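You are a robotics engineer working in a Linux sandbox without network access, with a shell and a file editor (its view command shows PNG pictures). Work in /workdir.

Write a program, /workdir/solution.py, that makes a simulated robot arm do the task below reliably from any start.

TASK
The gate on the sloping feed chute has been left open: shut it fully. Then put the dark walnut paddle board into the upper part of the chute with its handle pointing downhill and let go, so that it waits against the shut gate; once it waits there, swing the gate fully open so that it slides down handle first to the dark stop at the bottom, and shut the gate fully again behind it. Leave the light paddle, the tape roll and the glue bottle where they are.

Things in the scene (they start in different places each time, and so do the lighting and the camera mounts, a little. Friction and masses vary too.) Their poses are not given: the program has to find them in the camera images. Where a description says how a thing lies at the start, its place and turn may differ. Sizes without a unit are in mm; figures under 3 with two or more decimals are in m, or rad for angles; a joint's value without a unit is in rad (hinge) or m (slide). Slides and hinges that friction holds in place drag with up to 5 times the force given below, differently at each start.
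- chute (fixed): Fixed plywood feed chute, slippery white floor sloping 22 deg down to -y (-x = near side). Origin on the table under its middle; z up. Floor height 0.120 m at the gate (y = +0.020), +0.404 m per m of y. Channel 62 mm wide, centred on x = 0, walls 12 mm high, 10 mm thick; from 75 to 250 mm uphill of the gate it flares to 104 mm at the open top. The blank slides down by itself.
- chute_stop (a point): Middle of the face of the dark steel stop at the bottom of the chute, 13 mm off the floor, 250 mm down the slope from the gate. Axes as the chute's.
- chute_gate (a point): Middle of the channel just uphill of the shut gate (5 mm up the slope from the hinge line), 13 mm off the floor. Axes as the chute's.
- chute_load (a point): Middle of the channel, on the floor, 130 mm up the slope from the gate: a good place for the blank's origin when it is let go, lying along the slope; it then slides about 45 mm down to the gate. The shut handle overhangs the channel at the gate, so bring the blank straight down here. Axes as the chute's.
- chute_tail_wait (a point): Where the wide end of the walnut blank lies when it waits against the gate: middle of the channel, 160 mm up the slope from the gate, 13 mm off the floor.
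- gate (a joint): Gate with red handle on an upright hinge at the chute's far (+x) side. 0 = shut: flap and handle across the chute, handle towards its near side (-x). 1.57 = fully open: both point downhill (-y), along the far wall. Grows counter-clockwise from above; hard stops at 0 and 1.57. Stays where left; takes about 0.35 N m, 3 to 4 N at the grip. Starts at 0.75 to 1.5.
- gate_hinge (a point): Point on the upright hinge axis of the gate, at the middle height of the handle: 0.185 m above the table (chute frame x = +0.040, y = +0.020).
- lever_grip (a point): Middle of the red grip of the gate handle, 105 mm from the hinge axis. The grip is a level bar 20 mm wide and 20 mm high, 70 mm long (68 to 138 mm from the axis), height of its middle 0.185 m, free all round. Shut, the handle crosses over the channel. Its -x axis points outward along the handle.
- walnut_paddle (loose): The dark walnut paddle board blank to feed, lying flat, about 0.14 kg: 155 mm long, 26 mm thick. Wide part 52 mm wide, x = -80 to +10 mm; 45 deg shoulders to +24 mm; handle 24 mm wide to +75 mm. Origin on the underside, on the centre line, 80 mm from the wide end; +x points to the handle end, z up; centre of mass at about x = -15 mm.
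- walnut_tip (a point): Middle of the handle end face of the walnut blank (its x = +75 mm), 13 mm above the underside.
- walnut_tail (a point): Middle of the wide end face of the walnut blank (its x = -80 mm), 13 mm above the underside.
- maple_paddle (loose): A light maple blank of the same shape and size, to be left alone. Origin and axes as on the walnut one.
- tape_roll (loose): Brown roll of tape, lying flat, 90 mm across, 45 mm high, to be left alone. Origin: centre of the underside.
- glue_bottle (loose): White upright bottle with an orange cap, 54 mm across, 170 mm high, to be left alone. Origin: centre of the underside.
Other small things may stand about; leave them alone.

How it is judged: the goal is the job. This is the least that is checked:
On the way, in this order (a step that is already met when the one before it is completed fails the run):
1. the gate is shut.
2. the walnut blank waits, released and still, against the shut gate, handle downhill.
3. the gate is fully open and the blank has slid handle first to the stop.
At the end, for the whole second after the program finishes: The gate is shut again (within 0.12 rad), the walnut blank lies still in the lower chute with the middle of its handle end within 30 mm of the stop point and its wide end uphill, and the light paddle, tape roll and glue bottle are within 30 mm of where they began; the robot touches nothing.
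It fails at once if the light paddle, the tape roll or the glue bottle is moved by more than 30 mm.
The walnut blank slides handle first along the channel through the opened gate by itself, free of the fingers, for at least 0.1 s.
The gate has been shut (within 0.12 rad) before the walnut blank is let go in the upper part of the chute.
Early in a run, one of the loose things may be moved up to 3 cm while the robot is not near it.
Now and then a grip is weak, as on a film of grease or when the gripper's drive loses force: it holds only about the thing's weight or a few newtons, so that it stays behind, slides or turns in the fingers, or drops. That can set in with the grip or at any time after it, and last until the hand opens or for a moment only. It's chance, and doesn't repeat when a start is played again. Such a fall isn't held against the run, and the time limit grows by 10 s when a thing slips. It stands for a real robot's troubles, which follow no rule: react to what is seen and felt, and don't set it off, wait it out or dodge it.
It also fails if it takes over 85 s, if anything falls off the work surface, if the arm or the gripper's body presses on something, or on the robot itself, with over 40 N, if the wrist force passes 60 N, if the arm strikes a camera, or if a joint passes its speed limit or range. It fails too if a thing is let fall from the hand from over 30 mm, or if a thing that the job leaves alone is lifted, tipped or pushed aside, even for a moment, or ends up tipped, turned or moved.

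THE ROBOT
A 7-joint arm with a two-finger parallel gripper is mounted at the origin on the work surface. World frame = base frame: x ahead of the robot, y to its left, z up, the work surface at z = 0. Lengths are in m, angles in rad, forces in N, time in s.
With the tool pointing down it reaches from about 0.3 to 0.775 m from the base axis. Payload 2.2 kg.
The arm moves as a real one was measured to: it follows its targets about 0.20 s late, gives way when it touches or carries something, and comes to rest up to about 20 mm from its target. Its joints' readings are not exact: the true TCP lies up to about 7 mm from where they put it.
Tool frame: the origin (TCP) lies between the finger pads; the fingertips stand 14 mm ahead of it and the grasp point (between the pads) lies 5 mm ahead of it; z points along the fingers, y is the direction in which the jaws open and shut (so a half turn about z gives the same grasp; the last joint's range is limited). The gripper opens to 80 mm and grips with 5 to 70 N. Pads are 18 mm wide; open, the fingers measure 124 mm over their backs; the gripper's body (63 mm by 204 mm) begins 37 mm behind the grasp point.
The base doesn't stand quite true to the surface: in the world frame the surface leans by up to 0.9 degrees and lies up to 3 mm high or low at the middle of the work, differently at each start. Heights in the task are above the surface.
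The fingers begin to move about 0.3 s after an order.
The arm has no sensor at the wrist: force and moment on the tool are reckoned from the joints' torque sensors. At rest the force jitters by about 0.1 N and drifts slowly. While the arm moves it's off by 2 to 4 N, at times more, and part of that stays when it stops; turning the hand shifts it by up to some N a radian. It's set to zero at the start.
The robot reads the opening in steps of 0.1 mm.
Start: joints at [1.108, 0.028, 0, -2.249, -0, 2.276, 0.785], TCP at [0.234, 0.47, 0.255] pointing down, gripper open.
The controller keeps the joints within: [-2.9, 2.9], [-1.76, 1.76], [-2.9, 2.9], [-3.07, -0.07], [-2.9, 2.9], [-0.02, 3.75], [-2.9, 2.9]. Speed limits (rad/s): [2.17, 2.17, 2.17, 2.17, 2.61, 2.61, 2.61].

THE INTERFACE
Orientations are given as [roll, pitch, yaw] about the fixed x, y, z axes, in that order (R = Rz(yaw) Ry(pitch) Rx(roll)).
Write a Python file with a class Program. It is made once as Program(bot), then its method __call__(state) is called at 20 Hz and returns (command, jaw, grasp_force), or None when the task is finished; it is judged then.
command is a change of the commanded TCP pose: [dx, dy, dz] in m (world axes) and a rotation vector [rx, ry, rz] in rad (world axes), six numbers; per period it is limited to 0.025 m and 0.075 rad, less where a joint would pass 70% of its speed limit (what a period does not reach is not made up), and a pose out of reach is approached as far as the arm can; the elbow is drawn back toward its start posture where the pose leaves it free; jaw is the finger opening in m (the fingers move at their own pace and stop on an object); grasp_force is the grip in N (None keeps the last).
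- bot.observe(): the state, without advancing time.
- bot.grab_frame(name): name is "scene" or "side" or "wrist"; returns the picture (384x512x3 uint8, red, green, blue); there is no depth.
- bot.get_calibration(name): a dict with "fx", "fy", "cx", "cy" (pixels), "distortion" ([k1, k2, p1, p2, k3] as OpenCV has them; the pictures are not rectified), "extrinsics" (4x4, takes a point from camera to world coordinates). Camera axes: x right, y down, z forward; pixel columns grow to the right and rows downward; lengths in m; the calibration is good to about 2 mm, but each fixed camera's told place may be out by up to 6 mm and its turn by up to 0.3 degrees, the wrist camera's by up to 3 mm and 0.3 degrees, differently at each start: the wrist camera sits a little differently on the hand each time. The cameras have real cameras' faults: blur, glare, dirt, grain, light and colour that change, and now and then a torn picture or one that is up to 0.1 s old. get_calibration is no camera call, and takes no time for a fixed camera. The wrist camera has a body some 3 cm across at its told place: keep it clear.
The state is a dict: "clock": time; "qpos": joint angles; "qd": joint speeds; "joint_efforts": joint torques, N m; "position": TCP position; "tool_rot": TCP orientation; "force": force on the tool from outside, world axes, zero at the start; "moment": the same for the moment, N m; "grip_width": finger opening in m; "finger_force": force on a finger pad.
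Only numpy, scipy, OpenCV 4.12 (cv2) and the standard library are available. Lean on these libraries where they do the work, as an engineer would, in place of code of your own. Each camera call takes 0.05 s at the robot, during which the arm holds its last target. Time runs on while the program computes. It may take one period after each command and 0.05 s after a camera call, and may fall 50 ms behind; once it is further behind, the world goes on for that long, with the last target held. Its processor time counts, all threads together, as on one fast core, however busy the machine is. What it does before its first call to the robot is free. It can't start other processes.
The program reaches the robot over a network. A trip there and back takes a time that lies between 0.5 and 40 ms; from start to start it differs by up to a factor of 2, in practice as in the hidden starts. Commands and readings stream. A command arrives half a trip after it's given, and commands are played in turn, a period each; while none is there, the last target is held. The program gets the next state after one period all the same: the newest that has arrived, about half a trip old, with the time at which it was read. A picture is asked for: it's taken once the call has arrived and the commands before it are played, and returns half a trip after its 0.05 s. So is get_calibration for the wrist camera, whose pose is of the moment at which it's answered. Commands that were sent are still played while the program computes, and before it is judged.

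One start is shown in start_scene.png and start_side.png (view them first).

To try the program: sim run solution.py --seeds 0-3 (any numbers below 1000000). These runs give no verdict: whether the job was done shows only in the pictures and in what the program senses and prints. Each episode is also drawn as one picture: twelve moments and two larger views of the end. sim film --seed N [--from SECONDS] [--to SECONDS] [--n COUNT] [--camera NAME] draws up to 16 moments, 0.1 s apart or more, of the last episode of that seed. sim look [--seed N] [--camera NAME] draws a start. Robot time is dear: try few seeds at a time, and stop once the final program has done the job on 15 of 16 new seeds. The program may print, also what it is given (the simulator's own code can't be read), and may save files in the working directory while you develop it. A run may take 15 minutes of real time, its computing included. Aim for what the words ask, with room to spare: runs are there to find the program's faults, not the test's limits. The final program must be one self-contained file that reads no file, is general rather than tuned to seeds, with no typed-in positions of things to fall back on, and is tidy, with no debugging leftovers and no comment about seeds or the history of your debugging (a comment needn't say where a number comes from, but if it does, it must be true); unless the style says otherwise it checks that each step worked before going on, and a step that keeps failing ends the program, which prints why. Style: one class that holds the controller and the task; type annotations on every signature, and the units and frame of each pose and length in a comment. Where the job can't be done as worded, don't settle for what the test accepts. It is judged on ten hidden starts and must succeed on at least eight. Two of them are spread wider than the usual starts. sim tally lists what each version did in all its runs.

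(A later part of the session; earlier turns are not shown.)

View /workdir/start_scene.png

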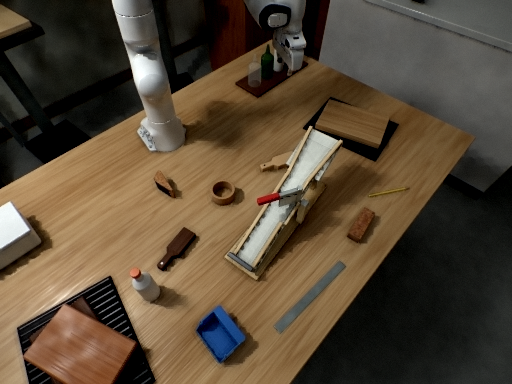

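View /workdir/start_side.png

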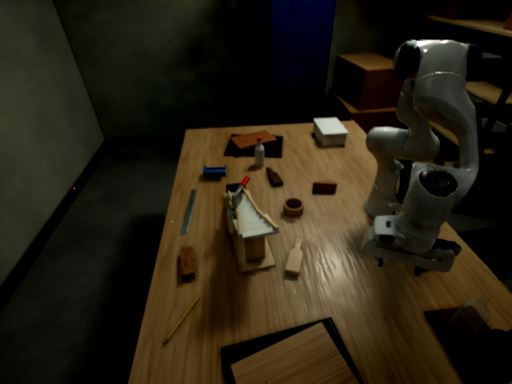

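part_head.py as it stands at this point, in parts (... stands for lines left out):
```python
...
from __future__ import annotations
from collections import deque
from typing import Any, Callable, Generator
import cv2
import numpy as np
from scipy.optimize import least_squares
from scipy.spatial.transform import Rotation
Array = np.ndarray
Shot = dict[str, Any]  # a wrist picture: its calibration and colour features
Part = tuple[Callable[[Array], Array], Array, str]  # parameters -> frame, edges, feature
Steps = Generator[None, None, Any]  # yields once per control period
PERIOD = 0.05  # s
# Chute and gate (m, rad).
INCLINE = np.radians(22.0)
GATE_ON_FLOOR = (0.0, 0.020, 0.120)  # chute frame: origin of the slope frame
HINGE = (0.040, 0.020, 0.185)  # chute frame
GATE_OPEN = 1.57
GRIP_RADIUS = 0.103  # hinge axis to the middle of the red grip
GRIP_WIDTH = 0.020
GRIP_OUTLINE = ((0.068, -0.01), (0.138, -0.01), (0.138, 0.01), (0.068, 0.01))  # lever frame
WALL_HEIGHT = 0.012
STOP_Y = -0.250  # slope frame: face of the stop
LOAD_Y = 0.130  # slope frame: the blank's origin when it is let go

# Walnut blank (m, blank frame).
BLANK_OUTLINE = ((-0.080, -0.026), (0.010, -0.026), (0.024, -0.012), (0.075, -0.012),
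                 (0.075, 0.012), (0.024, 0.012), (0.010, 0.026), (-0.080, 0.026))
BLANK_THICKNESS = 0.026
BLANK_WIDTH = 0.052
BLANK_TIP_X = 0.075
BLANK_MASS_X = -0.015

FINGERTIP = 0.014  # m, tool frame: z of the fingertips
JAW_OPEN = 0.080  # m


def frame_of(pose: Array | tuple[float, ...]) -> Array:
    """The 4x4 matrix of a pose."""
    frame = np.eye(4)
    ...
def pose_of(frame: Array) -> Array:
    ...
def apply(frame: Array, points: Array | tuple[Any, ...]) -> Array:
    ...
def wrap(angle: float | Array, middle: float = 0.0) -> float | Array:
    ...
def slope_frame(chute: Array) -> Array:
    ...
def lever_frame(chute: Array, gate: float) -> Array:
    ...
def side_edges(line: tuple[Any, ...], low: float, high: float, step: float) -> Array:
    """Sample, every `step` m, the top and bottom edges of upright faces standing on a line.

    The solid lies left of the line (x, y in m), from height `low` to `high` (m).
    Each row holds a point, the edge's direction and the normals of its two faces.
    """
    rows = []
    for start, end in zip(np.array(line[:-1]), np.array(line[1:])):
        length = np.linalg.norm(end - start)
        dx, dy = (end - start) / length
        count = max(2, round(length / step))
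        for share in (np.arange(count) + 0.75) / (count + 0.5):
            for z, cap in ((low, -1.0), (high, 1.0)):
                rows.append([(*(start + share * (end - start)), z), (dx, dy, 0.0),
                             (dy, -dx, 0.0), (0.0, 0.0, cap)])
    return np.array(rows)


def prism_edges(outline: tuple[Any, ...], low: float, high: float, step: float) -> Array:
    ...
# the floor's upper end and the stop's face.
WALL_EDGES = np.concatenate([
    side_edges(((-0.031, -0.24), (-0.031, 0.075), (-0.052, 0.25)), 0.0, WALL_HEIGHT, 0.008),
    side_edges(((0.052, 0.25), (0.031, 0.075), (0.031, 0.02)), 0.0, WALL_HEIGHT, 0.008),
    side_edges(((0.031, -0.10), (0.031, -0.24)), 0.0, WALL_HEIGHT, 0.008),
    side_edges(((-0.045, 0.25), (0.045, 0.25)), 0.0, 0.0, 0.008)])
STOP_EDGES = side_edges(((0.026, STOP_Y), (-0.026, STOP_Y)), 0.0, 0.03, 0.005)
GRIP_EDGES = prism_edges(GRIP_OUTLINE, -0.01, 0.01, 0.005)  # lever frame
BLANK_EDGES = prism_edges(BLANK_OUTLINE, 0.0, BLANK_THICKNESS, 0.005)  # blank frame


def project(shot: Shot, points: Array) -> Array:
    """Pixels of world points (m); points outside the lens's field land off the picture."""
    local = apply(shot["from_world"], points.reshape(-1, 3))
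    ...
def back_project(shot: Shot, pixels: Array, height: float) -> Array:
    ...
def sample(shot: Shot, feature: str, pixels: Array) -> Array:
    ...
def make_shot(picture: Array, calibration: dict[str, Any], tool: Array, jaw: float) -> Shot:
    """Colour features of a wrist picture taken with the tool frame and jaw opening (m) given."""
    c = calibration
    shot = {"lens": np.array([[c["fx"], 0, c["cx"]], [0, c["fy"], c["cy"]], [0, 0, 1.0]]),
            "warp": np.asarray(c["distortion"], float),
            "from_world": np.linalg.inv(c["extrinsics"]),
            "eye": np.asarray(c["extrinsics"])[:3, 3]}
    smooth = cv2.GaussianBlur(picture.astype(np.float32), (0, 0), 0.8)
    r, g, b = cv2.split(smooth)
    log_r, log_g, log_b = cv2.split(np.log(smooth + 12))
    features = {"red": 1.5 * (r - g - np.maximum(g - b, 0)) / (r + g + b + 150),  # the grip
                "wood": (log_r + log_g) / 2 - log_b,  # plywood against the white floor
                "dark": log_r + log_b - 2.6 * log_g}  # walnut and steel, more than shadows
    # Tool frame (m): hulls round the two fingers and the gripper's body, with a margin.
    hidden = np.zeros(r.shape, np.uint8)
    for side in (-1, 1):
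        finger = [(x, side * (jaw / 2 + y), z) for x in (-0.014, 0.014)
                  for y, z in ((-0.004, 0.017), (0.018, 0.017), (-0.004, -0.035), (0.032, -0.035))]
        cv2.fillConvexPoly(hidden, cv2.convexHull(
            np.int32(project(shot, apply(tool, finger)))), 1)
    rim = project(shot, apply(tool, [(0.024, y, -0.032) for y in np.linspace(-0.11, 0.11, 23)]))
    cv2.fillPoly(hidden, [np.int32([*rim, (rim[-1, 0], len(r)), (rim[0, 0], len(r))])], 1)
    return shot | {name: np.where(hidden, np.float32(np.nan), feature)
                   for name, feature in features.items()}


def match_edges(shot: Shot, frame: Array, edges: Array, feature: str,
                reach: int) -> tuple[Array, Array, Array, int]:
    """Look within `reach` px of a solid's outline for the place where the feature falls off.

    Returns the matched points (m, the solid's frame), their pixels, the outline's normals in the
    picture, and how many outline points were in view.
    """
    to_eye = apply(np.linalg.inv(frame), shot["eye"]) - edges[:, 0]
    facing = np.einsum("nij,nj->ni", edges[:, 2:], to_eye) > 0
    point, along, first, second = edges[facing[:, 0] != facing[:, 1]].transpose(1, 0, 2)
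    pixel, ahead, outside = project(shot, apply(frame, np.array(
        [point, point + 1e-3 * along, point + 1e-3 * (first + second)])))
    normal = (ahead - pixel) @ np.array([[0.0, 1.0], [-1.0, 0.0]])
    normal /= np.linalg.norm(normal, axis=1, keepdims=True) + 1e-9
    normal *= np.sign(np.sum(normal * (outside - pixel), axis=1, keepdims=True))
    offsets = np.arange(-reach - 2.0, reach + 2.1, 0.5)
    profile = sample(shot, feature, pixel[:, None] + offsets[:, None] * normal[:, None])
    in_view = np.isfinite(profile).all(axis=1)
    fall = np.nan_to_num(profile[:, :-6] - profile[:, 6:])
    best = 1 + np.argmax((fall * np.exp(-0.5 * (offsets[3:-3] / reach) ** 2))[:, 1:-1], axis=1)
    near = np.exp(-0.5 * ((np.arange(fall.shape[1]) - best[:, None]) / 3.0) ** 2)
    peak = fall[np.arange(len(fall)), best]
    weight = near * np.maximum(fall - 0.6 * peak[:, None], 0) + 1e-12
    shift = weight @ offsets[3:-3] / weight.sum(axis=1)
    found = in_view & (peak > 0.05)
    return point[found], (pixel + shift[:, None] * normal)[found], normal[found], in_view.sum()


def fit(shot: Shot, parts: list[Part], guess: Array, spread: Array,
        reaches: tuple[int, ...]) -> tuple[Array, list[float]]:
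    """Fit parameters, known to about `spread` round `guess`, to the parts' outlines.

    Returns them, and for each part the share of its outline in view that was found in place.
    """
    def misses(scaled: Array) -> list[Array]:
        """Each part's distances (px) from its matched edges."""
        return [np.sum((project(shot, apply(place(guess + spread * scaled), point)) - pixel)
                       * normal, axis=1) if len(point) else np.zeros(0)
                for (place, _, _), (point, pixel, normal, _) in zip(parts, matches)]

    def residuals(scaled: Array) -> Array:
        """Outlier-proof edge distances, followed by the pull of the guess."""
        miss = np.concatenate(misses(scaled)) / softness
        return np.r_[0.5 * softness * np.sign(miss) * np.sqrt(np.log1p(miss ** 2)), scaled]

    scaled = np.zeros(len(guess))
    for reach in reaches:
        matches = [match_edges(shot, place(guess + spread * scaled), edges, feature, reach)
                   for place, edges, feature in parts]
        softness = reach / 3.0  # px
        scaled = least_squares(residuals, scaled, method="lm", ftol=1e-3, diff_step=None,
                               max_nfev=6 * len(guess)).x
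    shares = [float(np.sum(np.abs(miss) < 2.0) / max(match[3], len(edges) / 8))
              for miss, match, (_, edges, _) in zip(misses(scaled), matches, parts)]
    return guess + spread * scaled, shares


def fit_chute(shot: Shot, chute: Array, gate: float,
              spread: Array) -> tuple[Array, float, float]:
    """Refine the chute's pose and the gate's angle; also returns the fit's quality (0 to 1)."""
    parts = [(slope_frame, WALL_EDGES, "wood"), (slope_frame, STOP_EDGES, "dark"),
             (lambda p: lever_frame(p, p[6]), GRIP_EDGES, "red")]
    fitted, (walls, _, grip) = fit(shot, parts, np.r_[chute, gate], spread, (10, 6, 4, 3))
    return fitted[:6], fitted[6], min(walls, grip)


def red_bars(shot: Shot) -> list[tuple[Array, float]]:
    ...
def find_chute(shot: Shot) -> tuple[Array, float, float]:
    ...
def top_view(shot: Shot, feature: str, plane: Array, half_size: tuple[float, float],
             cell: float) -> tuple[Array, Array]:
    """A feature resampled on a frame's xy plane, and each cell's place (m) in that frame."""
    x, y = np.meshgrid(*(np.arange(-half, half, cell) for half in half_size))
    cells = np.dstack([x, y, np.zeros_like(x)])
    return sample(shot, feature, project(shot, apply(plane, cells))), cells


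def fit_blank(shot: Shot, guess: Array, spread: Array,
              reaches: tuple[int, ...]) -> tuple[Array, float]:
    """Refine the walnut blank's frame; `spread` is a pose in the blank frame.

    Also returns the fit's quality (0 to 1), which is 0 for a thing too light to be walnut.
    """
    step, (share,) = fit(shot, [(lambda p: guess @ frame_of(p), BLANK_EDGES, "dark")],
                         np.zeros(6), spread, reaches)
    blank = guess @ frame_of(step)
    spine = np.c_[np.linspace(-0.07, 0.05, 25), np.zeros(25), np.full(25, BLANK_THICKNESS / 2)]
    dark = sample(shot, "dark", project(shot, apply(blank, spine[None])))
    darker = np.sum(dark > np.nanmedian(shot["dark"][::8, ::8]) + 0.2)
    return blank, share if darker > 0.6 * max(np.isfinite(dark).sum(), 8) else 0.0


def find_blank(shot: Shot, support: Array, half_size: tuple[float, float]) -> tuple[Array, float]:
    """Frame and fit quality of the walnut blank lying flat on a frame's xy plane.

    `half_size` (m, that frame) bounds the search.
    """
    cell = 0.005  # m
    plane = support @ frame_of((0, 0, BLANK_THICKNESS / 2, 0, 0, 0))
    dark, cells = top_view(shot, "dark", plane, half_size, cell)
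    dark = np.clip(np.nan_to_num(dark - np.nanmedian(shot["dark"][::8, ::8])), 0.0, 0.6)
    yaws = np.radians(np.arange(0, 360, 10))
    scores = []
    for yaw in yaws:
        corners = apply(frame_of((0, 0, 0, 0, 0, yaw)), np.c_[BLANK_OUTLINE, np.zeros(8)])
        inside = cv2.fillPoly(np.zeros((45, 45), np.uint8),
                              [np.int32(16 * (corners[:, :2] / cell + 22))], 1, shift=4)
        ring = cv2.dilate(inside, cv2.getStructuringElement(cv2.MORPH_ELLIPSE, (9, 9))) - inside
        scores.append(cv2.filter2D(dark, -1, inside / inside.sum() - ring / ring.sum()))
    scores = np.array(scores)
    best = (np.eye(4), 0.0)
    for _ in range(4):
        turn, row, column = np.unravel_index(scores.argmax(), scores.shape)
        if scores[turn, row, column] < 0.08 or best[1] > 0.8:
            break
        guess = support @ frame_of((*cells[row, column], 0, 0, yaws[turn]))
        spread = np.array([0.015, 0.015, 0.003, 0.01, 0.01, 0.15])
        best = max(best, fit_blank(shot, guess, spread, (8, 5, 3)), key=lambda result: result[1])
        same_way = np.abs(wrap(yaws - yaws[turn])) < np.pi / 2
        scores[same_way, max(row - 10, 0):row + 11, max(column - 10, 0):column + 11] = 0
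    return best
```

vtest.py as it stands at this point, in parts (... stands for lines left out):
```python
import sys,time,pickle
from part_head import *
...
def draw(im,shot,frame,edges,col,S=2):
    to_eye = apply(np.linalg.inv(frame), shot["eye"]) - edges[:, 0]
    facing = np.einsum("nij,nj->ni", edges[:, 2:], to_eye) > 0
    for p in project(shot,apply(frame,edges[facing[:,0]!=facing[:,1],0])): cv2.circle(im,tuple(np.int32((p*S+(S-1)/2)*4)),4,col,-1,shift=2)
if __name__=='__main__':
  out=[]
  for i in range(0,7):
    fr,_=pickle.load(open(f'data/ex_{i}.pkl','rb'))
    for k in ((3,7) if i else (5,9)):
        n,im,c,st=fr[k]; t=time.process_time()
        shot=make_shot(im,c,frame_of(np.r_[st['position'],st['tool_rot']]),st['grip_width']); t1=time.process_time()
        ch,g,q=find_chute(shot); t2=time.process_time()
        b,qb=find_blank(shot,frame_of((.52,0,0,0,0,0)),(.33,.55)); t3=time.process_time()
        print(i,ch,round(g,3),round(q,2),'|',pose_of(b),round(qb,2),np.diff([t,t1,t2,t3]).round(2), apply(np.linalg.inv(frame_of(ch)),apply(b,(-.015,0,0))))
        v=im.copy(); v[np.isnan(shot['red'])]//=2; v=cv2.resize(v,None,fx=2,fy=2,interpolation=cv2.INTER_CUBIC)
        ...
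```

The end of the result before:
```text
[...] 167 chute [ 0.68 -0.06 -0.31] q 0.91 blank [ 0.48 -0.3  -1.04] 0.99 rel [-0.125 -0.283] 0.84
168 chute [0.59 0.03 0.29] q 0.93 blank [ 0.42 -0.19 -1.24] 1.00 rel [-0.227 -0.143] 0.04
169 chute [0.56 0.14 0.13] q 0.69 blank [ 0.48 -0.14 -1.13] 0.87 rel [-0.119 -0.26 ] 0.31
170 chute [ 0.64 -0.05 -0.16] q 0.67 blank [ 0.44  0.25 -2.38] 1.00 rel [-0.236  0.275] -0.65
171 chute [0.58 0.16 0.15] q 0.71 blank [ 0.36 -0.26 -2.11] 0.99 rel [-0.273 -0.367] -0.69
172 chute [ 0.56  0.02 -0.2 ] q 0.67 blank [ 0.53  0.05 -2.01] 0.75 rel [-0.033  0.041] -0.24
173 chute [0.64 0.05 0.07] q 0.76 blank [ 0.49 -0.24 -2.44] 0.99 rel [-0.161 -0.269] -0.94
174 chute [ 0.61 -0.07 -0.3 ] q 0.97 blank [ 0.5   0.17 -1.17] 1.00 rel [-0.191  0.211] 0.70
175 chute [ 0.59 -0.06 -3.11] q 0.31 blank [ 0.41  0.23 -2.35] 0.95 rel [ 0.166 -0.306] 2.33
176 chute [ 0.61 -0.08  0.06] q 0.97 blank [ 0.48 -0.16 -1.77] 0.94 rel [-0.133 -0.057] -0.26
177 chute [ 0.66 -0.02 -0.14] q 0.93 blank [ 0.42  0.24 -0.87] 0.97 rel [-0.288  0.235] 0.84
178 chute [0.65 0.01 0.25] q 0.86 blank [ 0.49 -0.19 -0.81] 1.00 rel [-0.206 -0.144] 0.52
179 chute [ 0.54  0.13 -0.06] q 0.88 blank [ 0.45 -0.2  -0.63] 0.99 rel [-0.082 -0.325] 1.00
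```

```bash
cd /workdir; cat > geo.py <<'E'
from vtest import *
out=[]
def box(im,shot,F,lo,hi,col,S,off):
    c=np.array([[x,y,z] for x in(lo[0],hi[0]) for y in (lo[1],hi[1]) for z in (lo[2],hi[2])])
    for i in range(8):
        for j in range(i):
            if bin(i^j).count('1')==1:
                p=project(shot,apply(F,np.linspace(c[i],c[j],8)))
                cv2.polylines(im,[np.int32((p-off)*S+(S-1)/2)],False,col,1)
for i,ks in ((2,(0,1,3)),(3,(0,1,3))):
    fr,_=pickle.load(open(f'data/ex_{i}.pkl','rb'))
    n,im,c,st=fr[3]; tool=frame_of(np.r_[st['position'],st['tool_rot']])
    shot=make_shot(im,c,tool,.08); ch,g,q=find_chute(shot)
    row=[]
    for k in ks:
        n,im,c,st=fr[k]; shot=make_shot(im,c,tool,.08)
        S=4 if k<3 else 2; w=800//S
        off=np.int32(np.clip(project(shot,apply(frame_of(ch),[(0,0.05,.1)]))[0]-w//2,0,(512-w,max(384-w,0))))
        v=im[off[1]:off[1]+w,off[0]:off[0]+w]; v=np.clip(v*(150/np.median(v[...,1])),0,255).astype(np.uint8)
        v=cv2.resize(v,None,fx=S,fy=S,interpolation=cv2.INTER_CUBIC)[:768]
        box(v,shot,frame_of(ch),(-.06,-.23,0),(.06,.17,.012),(0,0,255),S,off)
        box(v,shot,frame_of(ch),(-.025,.11,0),(.025,.16,.16),(255,0,255),S,off)
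        box(v,shot,slope_frame(ch),(-.062,.08,-.01),(.062,.25,.012),(0,255,0),S,off)
        box(v,shot,slope_frame(ch),(-.047,-.266,-.01),(.047,-.25,.04),(0,255,255),S,off)
        row.append(v)
    out.append(np.hstack(row))
cv2.imwrite('m1.png',np.vstack(out)[...,::-1])
E
python3 geo.py
```

View /workdir/m1.png

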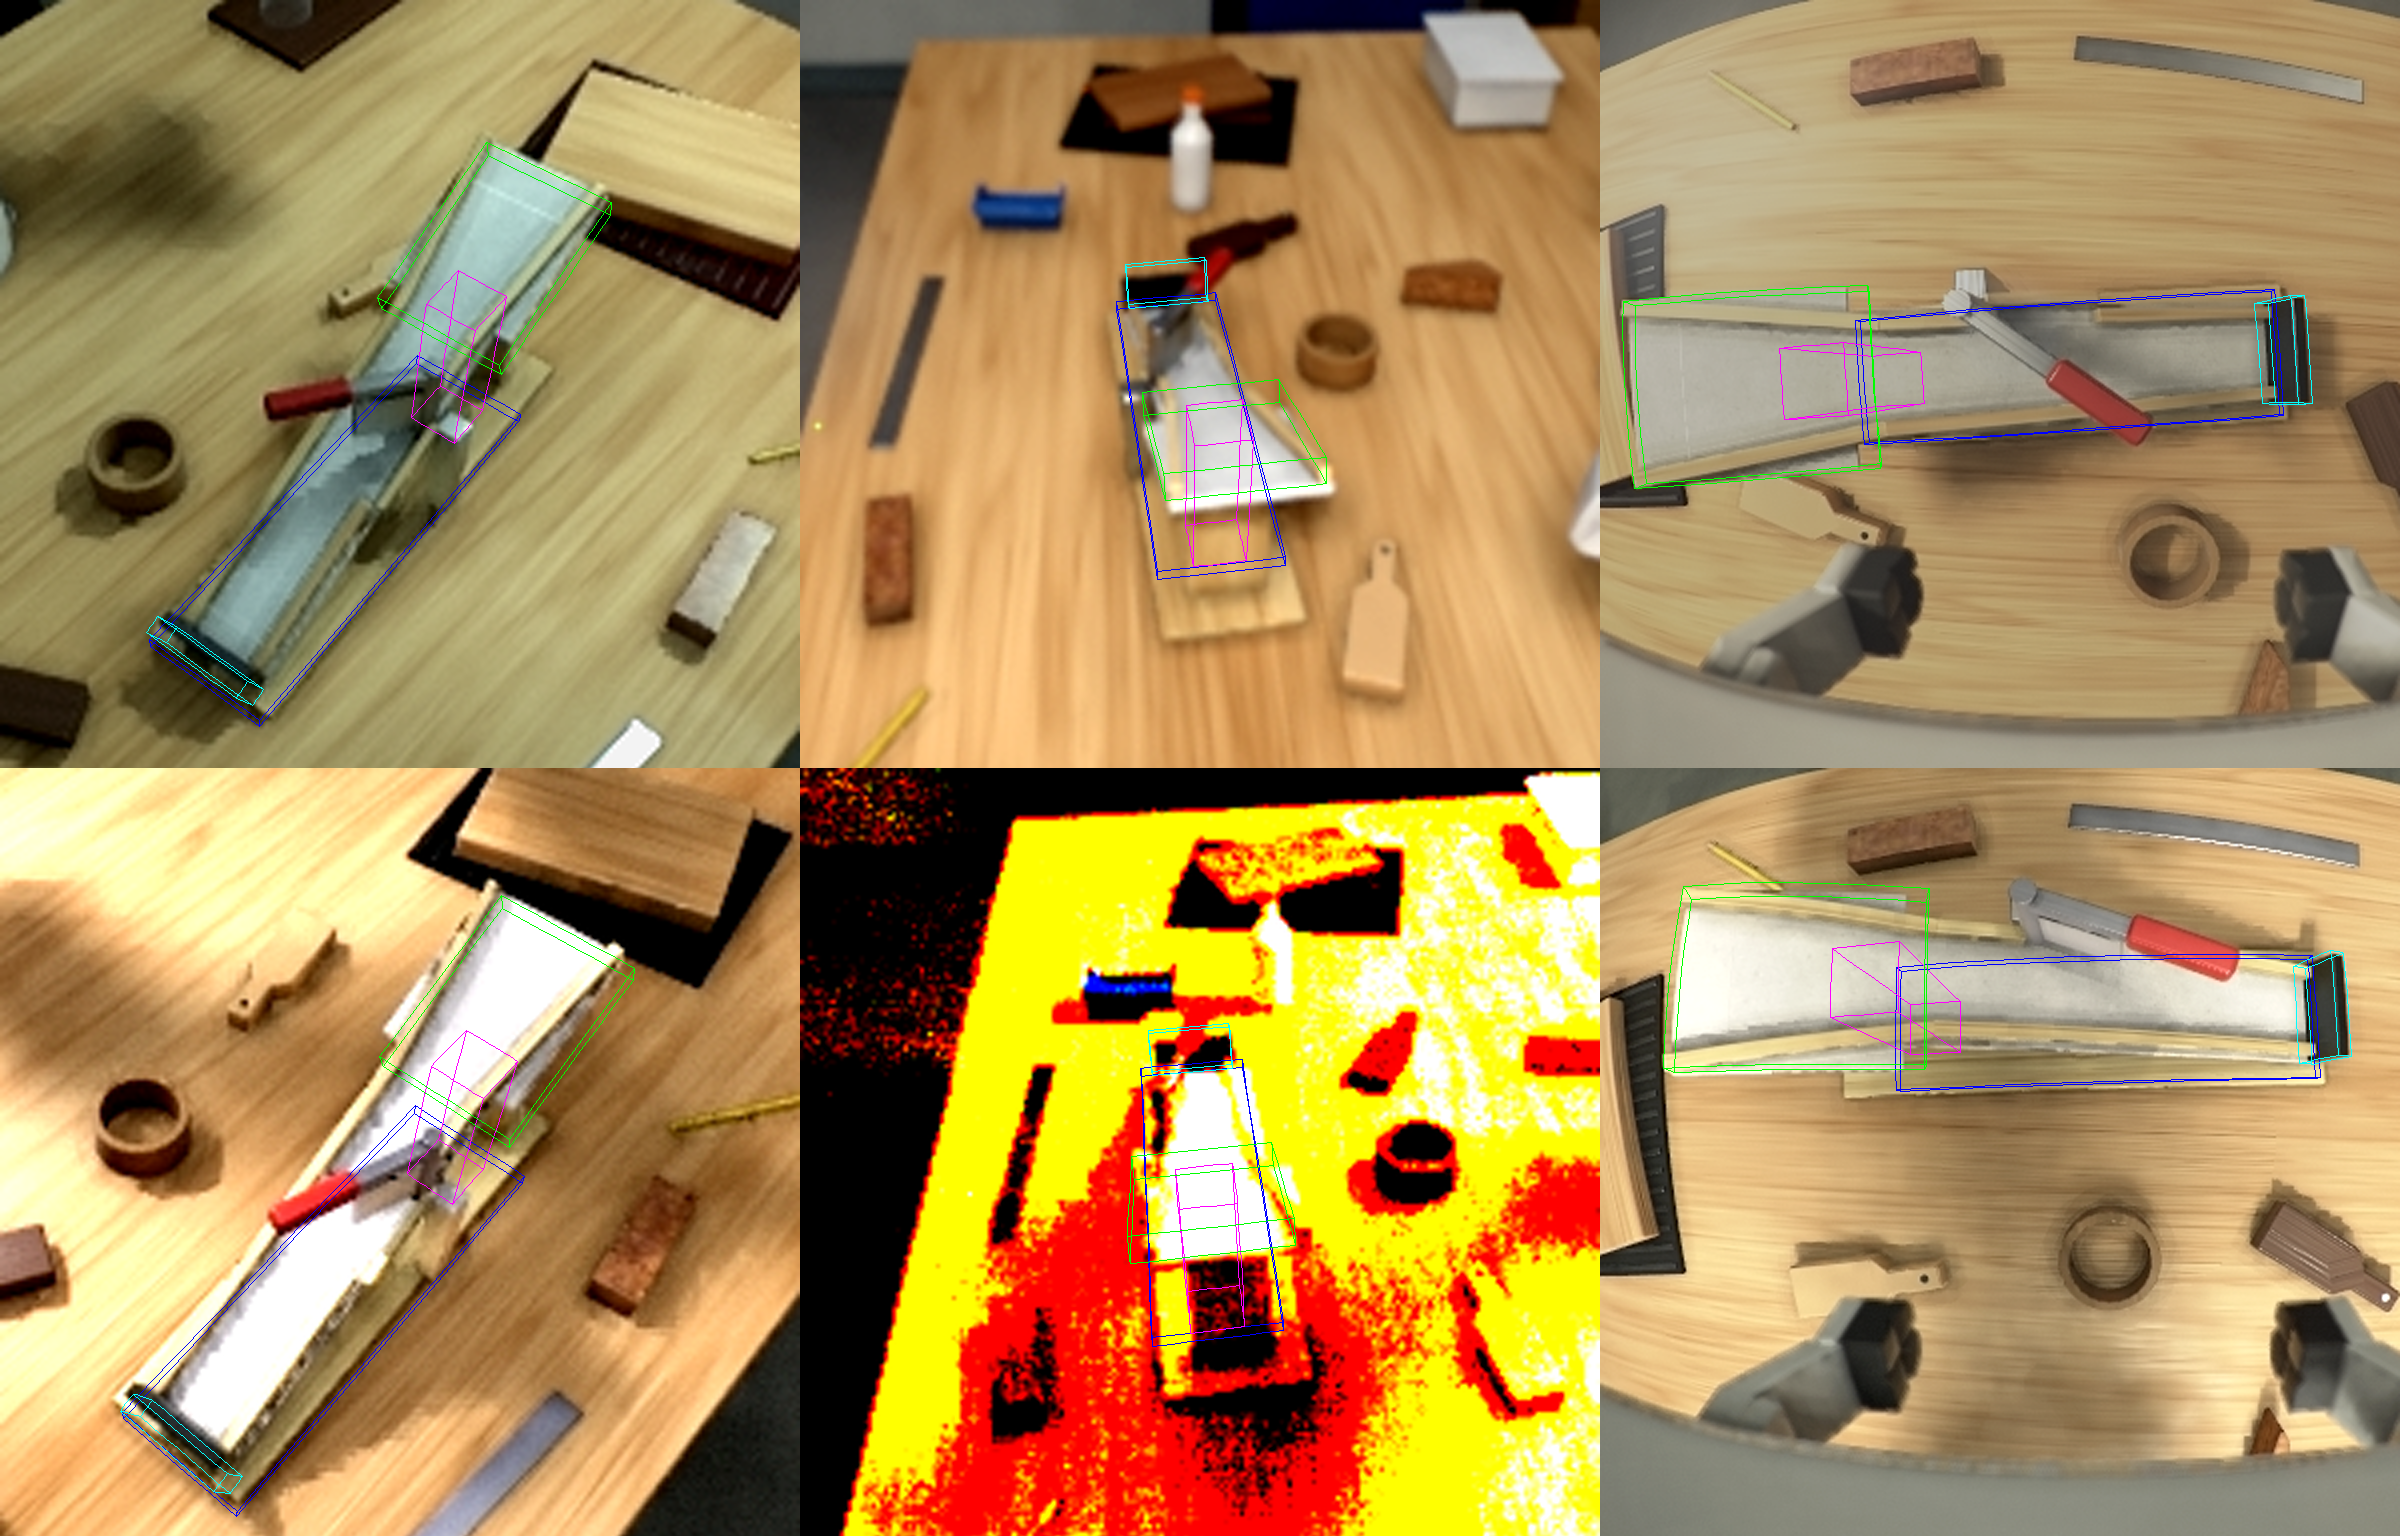

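```bash
cd /workdir; python3 - <<'E'
s=open('part_head.py').read()
def rep(a,b):
    global s
    assert s.count(a)==1,a
    s=s.replace(a,b)
rep('''GRIP_OUTLINE = ((0.068, -0.01), (0.138, -0.01), (0.138, 0.01), (0.068, 0.01))  # lever frame
''','''GRIP_ENDS = (0.0685, 0.1375)  # lever frame: x of the rounded grip's ends
GRIP_SECTION = ((0.01, -0.007), (0.01, 0.007), (0.007, 0.01), (-0.007, 0.01),  # lever y, z
                (-0.01, 0.007), (-0.01, -0.007), (-0.007, -0.01), (0.007, -0.01))
''')
rep('''GRIP_EDGES = prism_edges(GRIP_OUTLINE, -0.01, 0.01, 0.005)  # lever frame''','''GRIP_EDGES = prism_edges(GRIP_SECTION, *GRIP_ENDS, 0.005)[..., [2, 0, 1]]  # lever frame''')
rep("count = max(2, round(length / step))","count = max(1, round(length / step))")
rep('''for x in (-0.014, 0.014)
                  for y, z in ((-0.004, 0.017), (0.018, 0.017), (-0.004, -0.035), (0.032, -0.035))]''','''for x in (-0.012, 0.011)
                  for y, z in ((-0.003, 0.015), (0.017, 0.015), (-0.003, -0.03), (0.028, -0.03))]''')
rep("(0.024, y, -0.032)","(0.02, y, -0.032)")
rep("reach: int) -> tuple[Array, Array, Array, int]:","reach: int) -> tuple[Array, Array, Array, Array]:")
rep("picture, and how many outline points were in view.","picture, and which of all the outline's points were in view.")
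rep("normal[found], in_view.sum()","normal[found], in_view")
rep('''        reaches: tuple[int, ...]) -> tuple[Array, list[float]]:''','''        reaches: tuple[int, ...], least_seen: float) -> tuple[Array, list[float]]:''')
rep('''in view that was found in place.
''','''in view that was found in place.
    At least the share `least_seen` of an outline is counted as being in view.
''')
rep('''max(match[3], len(edges) / 8))
              for miss, match, (_, edges, _) in zip(misses(scaled), matches, parts)]''','''max(seen.sum(), least_seen * len(seen), 1))
              for miss, (_, _, _, seen) in zip(misses(scaled), matches)]''')
rep(''' method="lm", ftol=1e-3, diff_step=None,
                               max_nfev=6 * len(guess)).x''',''' method="lm", ftol=1e-3, max_nfev=40).x''')
rep("spread, (10, 6, 4, 3))","spread, (10, 6, 4, 3), 0.4)")
rep('''def fit_blank(shot: Shot, guess: Array, spread: Array,
              reaches: tuple[int, ...])''','''def fit_blank(shot: Shot, guess: Array, spread: Array, reaches: tuple[int, ...],
              least_seen: float)''')
rep("np.zeros(6), spread, reaches)","np.zeros(6), spread, reaches, least_seen)")
rep('''best = max(best, fit_blank(shot, guess, spread, (8, 5, 3)), key=lambda result: result[1])''','''best = max(best, fit_blank(shot, guess, spread, (8, 5, 3), 0.9),
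                   key=lambda result: result[1])''')
rep('''"dark": log_r + log_b - 2.6 * log_g}''','''"grey": log_g,
                "dark": log_r + log_b - 2.6 * log_g}''')
s+='''

def find_bottle(shot: Shot, around: Array) -> Array | None:
    """World x, y (m) of the glue bottle near a world point: an orange cap on a white body."""
    layers = []
    for height in (0.162, 0.02, 0.05, 0.08):  # m: the cap, then the body
        plane = frame_of((*around[:2], height, 0, 0, 0))
        wood, cells = top_view(shot, "wood", plane, (0.25, 0.25), 0.005)
        layers.append(wood - np.nanmedian(shot["wood"][::8, ::8]))
    cap = cv2.erode(np.nan_to_num(layers[0]), np.ones((3, 3)))
    body = cv2.erode(np.nan_to_num(-np.max(layers[1:], axis=0)), np.ones((3, 3)))
    score = cv2.blur(np.where((cap > 0.15) & (body > 0.03), cap + body, 0), (3, 3))
    if score.max() < 0.2:
        return None
    return around[:2] + cells.reshape(-1, 3)[score.argmax(), :2]


def find_tape(shot: Shot, around: Array) -> Array | None:
    """World x, y (m) of the tape roll near a world point: a circle of its size at its height."""
    cell = 0.002  # m
    grey, cells = top_view(shot, "grey", frame_of((*around[:2], TAPE_SIZE[1], 0, 0, 0)),
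                           (0.22, 0.22), cell)
    grey = np.uint8(np.clip(170 + 130 * np.nan_to_num(grey - np.nanmedian(grey)), 0, 255))
    radius = round(TAPE_SIZE[0] / cell)
    circles = cv2.HoughCircles(grey, cv2.HOUGH_GRADIENT, 1, 50, param1=40, param2=20,
                               minRadius=radius - 6, maxRadius=radius + 2)
    if circles is None:
        return None
    column, row = np.int32(circles[0, 0, :2])
    return around[:2] + cells[row, column, :2]
'''
rep('''FINGERTIP = 0.014''','''BOTTLE_SIZE = (0.027, 0.170)  # m: radius, height
TAPE_SIZE = (0.045, 0.045)  # m: radius, height

FINGERTIP = 0.014''')
open('part_head.py','w').write(s)
E
python3 - <<'E'
s=open('/workdir/vtest.py').read()
s=s.replace("        v=im.copy()","        t=time.process_time();print('    ',find_bottle(shot,np.array([.5,-.25])),find_bottle(shot,np.array([.5,.2])),find_tape(shot,np.array([.45,-.15])),find_tape(shot,np.array([.45,.35])),time.process_time()-t)\n        v=im.copy()")
open('/workdir/vtest.py','w').write(s)
E
python3 vtest.py
```

View /workdir/m1.png

```text
0 [ 0.6477 -0.0796 -0.0064  0.0024 -0.0015 -0.4747] 1.272 0.33 | [ 0.4554 -0.1765 -0.0014 -0.0011 -0.0005 -1.0102] 1.0 [0.01 0.16 0.1 ] [-0.1396 -0.1664  0.0056]
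     [ 0.685 -0.13 ] None [0.388 0.006] None 0.059306260000000055
0 [0. 0. 0. 0. 0. 0.] 0.0 0.0 | [ 0.4559 -0.1748 -0.0005 -0.0009 -0.     -1.002 ] 1.0 [0.01 0.   0.11] [ 0.4479 -0.1622 -0.0005]
     None None [0.362 0.01 ] None 0.044586910000000035
1 [ 0.6496  0.0419  0.0041  0.0009 -0.0033  0.1112] 0.962 0.81 | [ 0.5313 -0.2453 -0.0018  0.0014  0.0012 -2.048 ] 0.99 [0.   0.07 0.1 ] [-0.1411 -0.2598 -0.0052]
     [ 0.54 -0.36] None [0.42  0.022] None 0.047958929999999844
1 [ 0.6491  0.0409  0.0005 -0.007  -0.0039  0.1155] 0.957 0.64 | [ 0.5302 -0.2473 -0.0028  0.002   0.0025 -2.0402] 0.95 [0.   0.17 0.11] [-0.1431 -0.26   -0.0046]
     None None [0.422 0.02 ] None 0.050895100000000415
2 [ 0.5432  0.0651  0.0009  0.0009 -0.0011  0.0812] 0.878 0.96 | [ 0.4542 -0.2945 -0.0026  0.0009  0.0018 -2.6619] 0.98 [0.   0.05 0.08] [-0.104  -0.3454 -0.003 ]
     [ 0.5  -0.42] None [ 0.37 -0.06] None 0.03994183000000007
2 [ 0.54    0.0617 -0.0072 -0.004  -0.0041  0.0868] 0.84 0.81 | [ 0.525  -0.1863 -0.0014 -0.0001 -0.0009 -3.0985] 0.57 [0.   0.05 0.12] [-0.0214 -0.2464  0.0049]
     None None [ 0.37  -0.056] None 0.03863561000000004
3 [ 0.6539  0.0275  0.0027 -0.0047  0.0058  0.0408] 1.203 0.95 | [ 0.5257 -0.5624  0.001  -0.0007  0.0007 -0.0705] 0.86 [0.   0.05 0.09] [-0.167  -0.5826 -0.0054]
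     [ 0.555 -0.36 ] None [ 0.444 -0.006] None 0.041047640000000385
3 [ 0.6536  0.0244 -0.0033 -0.0108  0.0002  0.0438] 1.208 0.6 | [ 0.7107 -0.0969 -0.0004  0.0002 -0.0003  1.3327] 0.62 [0.   0.15 0.14] [ 0.0476 -0.1381  0.0015]
     None None [ 0.436 -0.006] None 0.042036960000000345
4 [ 0.6476 -0.018   0.0019 -0.0077  0.0054  0.1237] 0.944 0.9 | [ 0.5218 -0.2094 -0.0006 -0.0008  0.0013 -1.5354] 1.0 [0.   0.05 0.09] [-0.1471 -0.1595 -0.0045]
     [ 0.58 -0.36] None [ 0.426 -0.008] None 0.03863658999999986
4 [ 0.6481 -0.0218 -0.0047 -0.0153 -0.0013  0.1277] 0.945 0.76 | [ 0.5424 -0.2222 -0.0033 -0.0029  0.0014 -1.5264] 0.91 [0.   0.19 0.09] [-0.1291 -0.1704 -0.001 ]
     None None [ 0.424 -0.008] None 0.037784310000000154
5 [ 0.6242 -0.049   0.002   0.0057  0.0008 -0.251 ] 0.787 0.86 | [ 0.4475  0.2982 -0.0017 -0.0003 -0.0012 -2.3757] 0.93 [0.   0.06 0.1 ] [-0.2495  0.3051 -0.0056]
     [ 0.52 -0.41] None [ 0.416 -0.004] None 0.04267500999999996
5 [ 0.6229 -0.0475  0.0018  0.0056 -0.001  -0.2446] 0.792 0.48 | [ 0.5646 -0.1912 -0.0006 -0.0001 -0.0007  0.6354] 0.59 [0.   0.18 0.14] [-0.0313 -0.1651 -0.0014]
     [ 0.59  -0.095] None [ 0.416 -0.008] None 0.042808149999999934
6 [ 0.6456 -0.0672  0.0066 -0.0052  0.0005 -0.1523] 1.085 0.76 | [ 0.4992  0.24   -0.001   0.0001 -0.001  -2.1323] 0.99 [0.   0.06 0.09] [-0.1853  0.2952 -0.0061]
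     [ 0.495 -0.425] None [ 0.422 -0.012] None 0.048957799999999274
6 [ 0.6452 -0.0647  0.0056  0.0083 -0.0038 -0.1466] 1.084 0.81 | [ 0.5195  0.2377 -0.0011  0.0004 -0.001  -2.1211] 0.96 [0.   0.06 0.12] [-0.1626  0.2945 -0.0085]
     None None [ 0.42 -0.01] None 0.04650260000000017
```

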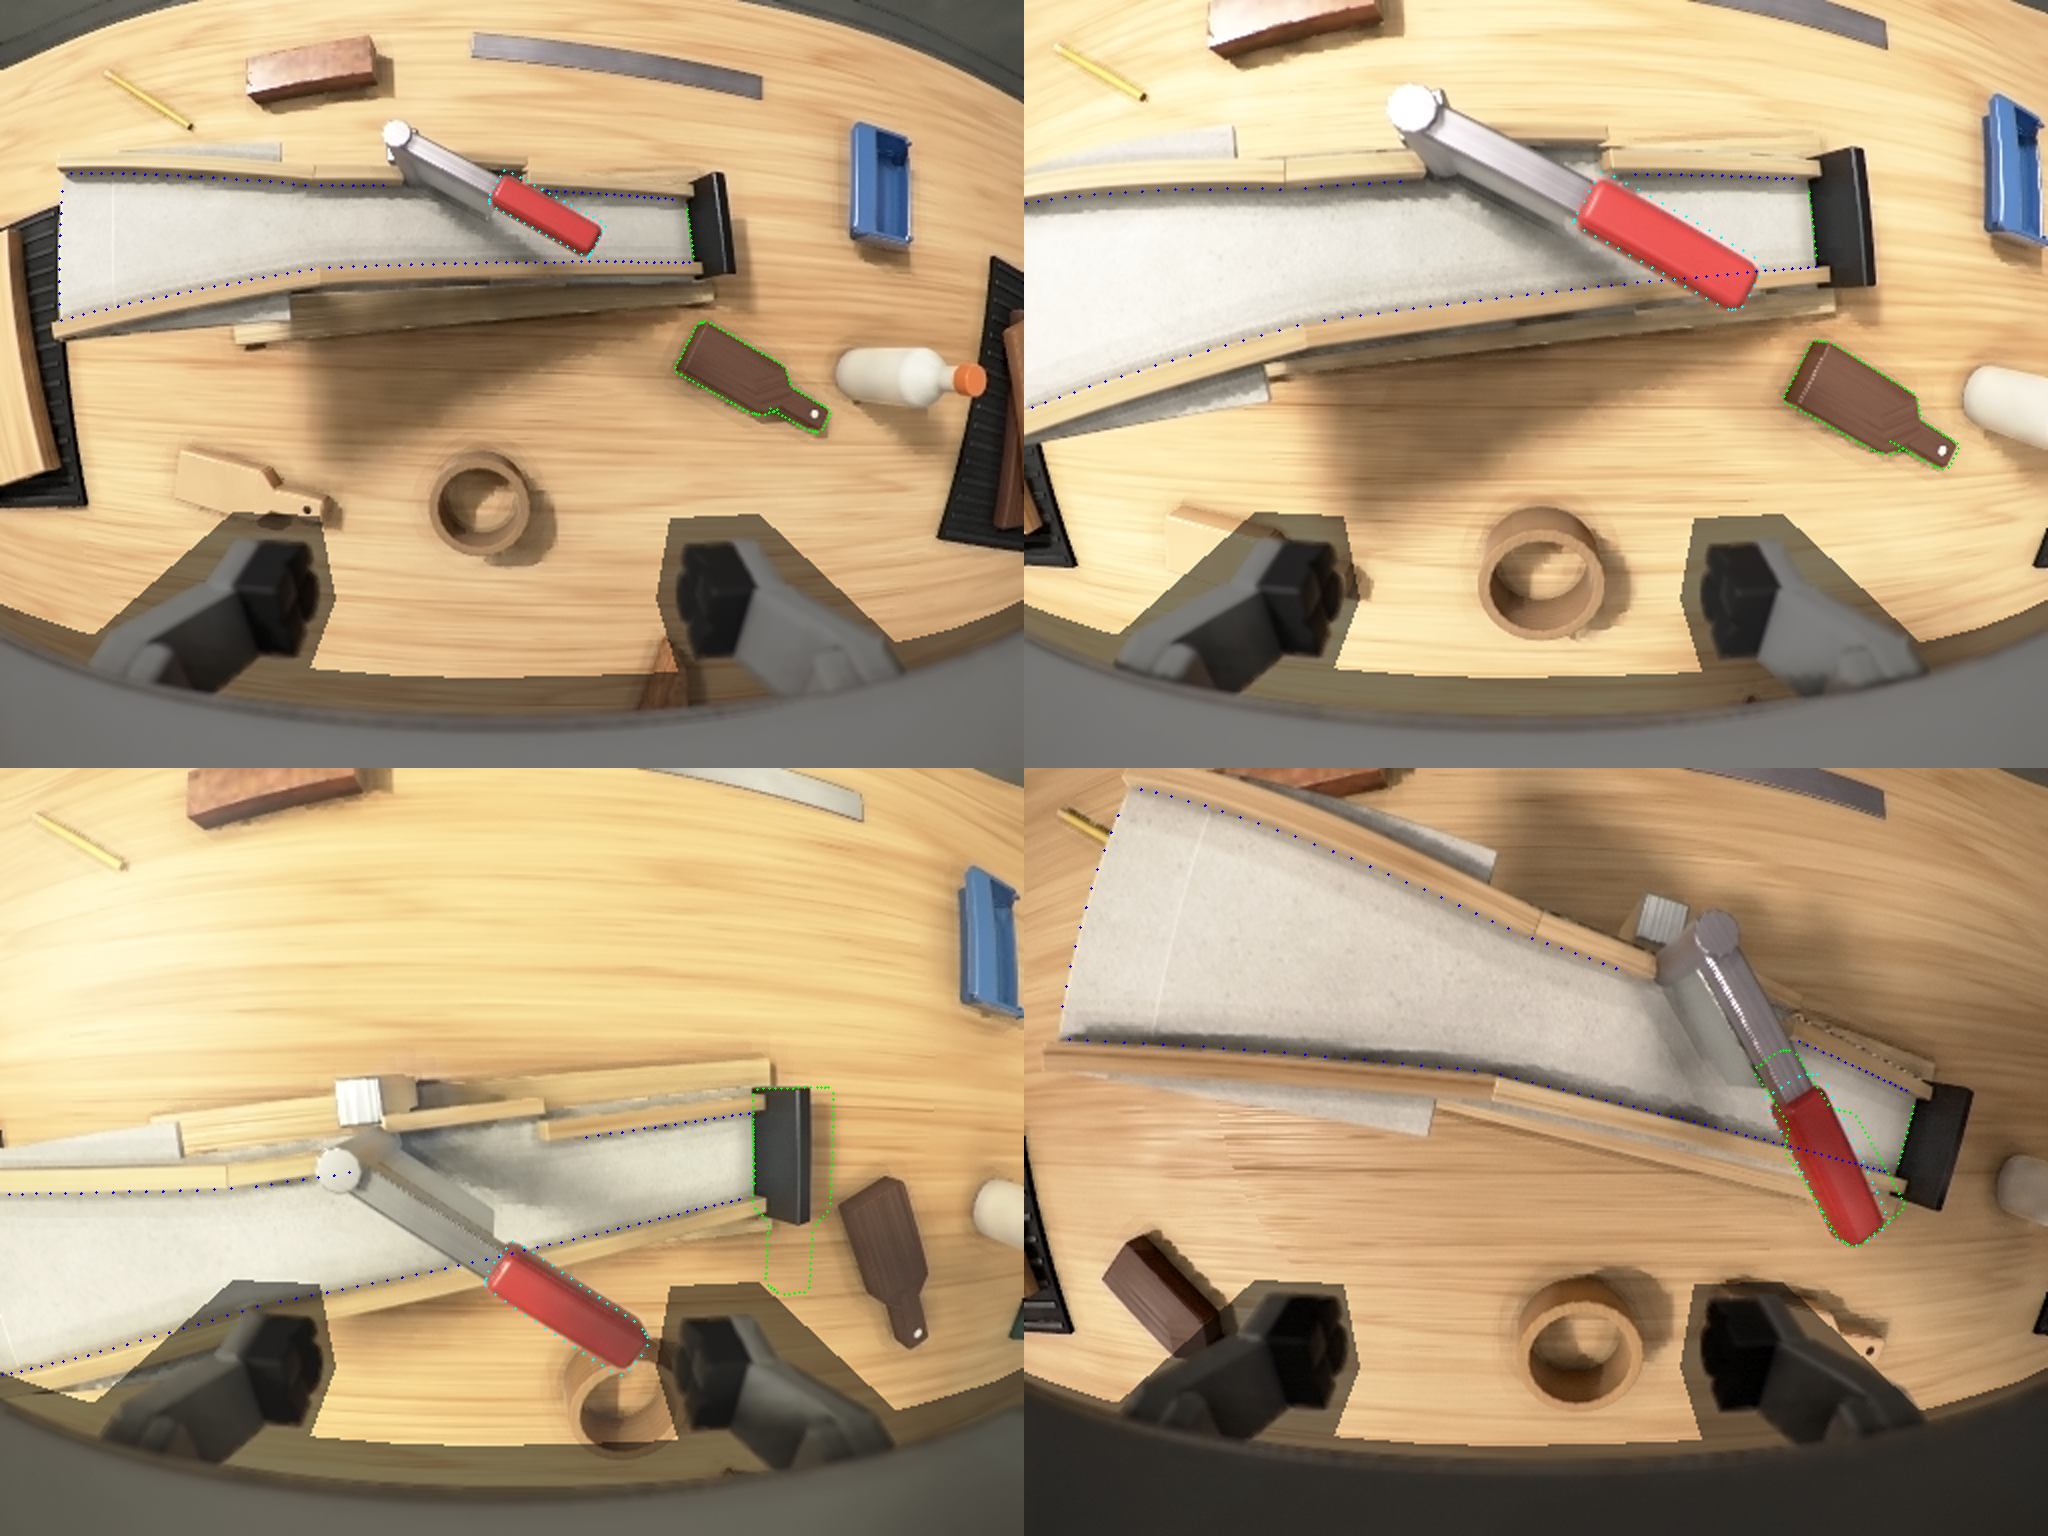

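```bash
cd /workdir; cat > gfit.py <<'E'
from vtest import *
out=[]
for i in range(1,7):
    fr,_=pickle.load(open(f'data/ex_{i}.pkl','rb'))
    for k in (3,4,7,8):
        n,im,c,st=fr[k]
        shot=make_shot(im,c,frame_of(np.r_[st['position'],st['tool_rot']]),st['grip_width'])
        ch,g,q=find_chute(shot)
        ch,sh=fit(shot,[(slope_frame, WALL_EDGES, "wood"), (slope_frame, STOP_EDGES, "dark")],ch,np.array([.02,.02,.01,.01,.01,.1]),(6,4,3),.4)
        def place(p):
            S=np.diag([p[1],p[2],p[3],1.]);T=np.eye(4);T[0,3]=.103;T2=np.eye(4);T2[0,3]=-.103;T[2,3]=p[4]; T[0,3]+=p[5]
            return lever_frame(ch,p[0])@T@S@T2
        p,s=fit(shot,[(place,GRIP_EDGES,'red')],np.array([g,1,1,1,0,0]),np.array([.1,.1,.3,.1,.0001,.01]),(10,6,4,3),.4)
        print(i,k,ch,np.round(sh,2),p,np.round(s,2))
        if k==7:
            cc=np.int32(project(shot,apply(lever_frame(ch,g),[(.09,0,0)]))[0]); o=np.clip(cc-64,0,(384,256))
            out.append(cv2.resize(im[o[1]:o[1]+128,o[0]:o[0]+128],None,fx=4,fy=4,interpolation=cv2.INTER_CUBIC))
cv2.imwrite('m1.png',np.vstack([np.hstack(out[:3]),np.hstack(out[3:])])[...,::-1])
E
python3 gfit.py
```

View /workdir/m1.png

```text
1 3 [ 0.6496  0.0417  0.0047  0.0004 -0.0049  0.1104] [0.98 1.  ] [ 0.9532  0.9708  0.8315  1.      0.     -0.0003] [1.]
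1 4 [ 0.6495  0.0411  0.0048 -0.0007 -0.0047  0.1108] [0.99 1.  ] [ 0.9536  0.9709  0.8358  0.9993  0.     -0.0001] [1.]
1 7 [ 0.6485  0.0427  0.0046 -0.006  -0.0051  0.1146] [0.93 1.  ] [ 0.9521  0.9673  0.8451  0.9952 -0.      0.0001] [1.]
1 8 [ 0.6482  0.0427  0.0043 -0.0044 -0.0057  0.1143] [0.93 1.  ] [ 0.9507  0.9667  0.845   0.9953 -0.     -0.0003] [1.]
2 3 [ 0.5433  0.0653  0.0014 -0.0027 -0.0013  0.0811] [0.96 1.  ] [ 0.8843  0.9699  0.9066  1.0015 -0.      0.0012] [1.]
2 4 [ 0.5433  0.0648  0.0014 -0.0037 -0.0018  0.0811] [0.96 1.  ] [ 0.8855  0.9697  0.9049  1.0014 -0.      0.0014] [1.]
2 7 [ 0.5409  0.0643 -0.0032 -0.0119 -0.0076  0.0861] [0.95 1.  ] [0.8745 0.9588 0.8344 0.9635 0.     0.0014] [1.]
2 8 [ 0.5405  0.0644 -0.0034 -0.0102 -0.0067  0.0859] [0.95 1.  ] [0.872  0.9575 0.8344 0.9622 0.     0.0012] [1.]
3 3 [ 0.6532  0.0274  0.0034 -0.0109  0.011   0.0407] [0.97 1.  ] [ 1.1953  0.9651  0.8506  0.9992 -0.      0.0015] [1.]
3 4 [ 0.653   0.0269  0.0037 -0.0117  0.0117  0.0412] [0.97 1.  ] [ 1.1943  0.963   0.8525  1.     -0.      0.0016] [1.]
3 7 [ 0.6528  0.0278  0.0034 -0.0118  0.0001  0.0451] [0.85 1.  ] [ 1.1955  0.9418  0.8558  0.9894 -0.      0.0004] [1.]
3 8 [ 0.6525  0.0276  0.0021 -0.0125  0.0007  0.0452] [0.85 1.  ] [ 1.1964  0.9462  0.8621  0.9891 -0.      0.0004] [1.]
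4 3 [ 0.6472 -0.0175  0.0014 -0.018   0.0112  0.123 ] [0.95 1.  ] [ 0.9437  0.9661  0.8468  0.9983 -0.      0.0038] [1.]
4 4 [ 0.6471 -0.0181  0.0017 -0.018   0.0111  0.123 ] [0.96 1.  ] [0.9438 0.9657 0.8446 0.9992 0.     0.0036] [1.]
4 7 [ 0.6466 -0.0162  0.0026 -0.0181  0.0004  0.128 ] [0.91 1.  ] [0.9519 0.9147 0.8491 0.9786 0.     0.0034] [1.]
4 8 [ 0.6474 -0.0201 -0.0033 -0.0189 -0.0019  0.1266] [0.86 1.  ] [0.9478 0.9394 0.8818 0.9894 0.     0.0027] [1.]
5 3 [ 0.624  -0.0486  0.0019  0.0045  0.0052 -0.2493] [0.94 1.  ] [ 0.7801  0.9618  0.8493  1.0018 -0.      0.0026] [1.]
5 4 [ 0.6239 -0.0492  0.0021  0.0046  0.005  -0.2493] [0.96 1.  ] [ 0.7803  0.9597  0.8477  1.0018 -0.      0.0026] [1.]
5 7 [ 0.6227 -0.0477  0.0021  0.0066 -0.001  -0.2446] [0.93 1.  ] [ 0.7794  0.9098  0.8554  0.9812 -0.      0.0023] [0.98]
5 8 [ 0.6223 -0.0475  0.0017  0.0061 -0.0003 -0.2445] [0.92 1.  ] [ 0.7803  0.9088  0.8561  0.9785 -0.      0.0024] [1.]
6 3 [ 0.6453 -0.0673  0.0072 -0.0078  0.0014 -0.1527] [0.88 1.  ] [ 1.0768  0.9507  0.8293  0.9906 -0.      0.0014] [1.]
6 4 [ 0.6453 -0.0679  0.0075 -0.0065  0.0007 -0.1527] [0.88 1.  ] [ 1.0753  0.9489  0.8332  0.9915 -0.      0.001 ] [1.]
6 7 [ 0.6452 -0.0648  0.006   0.0076 -0.0043 -0.1468] [0.92 0.3 ] [ 1.0857  0.936   0.8777  0.9711 -0.      0.0028] [0.93]
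6 8 [ 0.6446 -0.0652  0.006   0.0047 -0.0036 -0.1469] [0.9 0.6] [1.0834 0.9206 0.8839 0.9644 0.     0.0022] [0.93]
```

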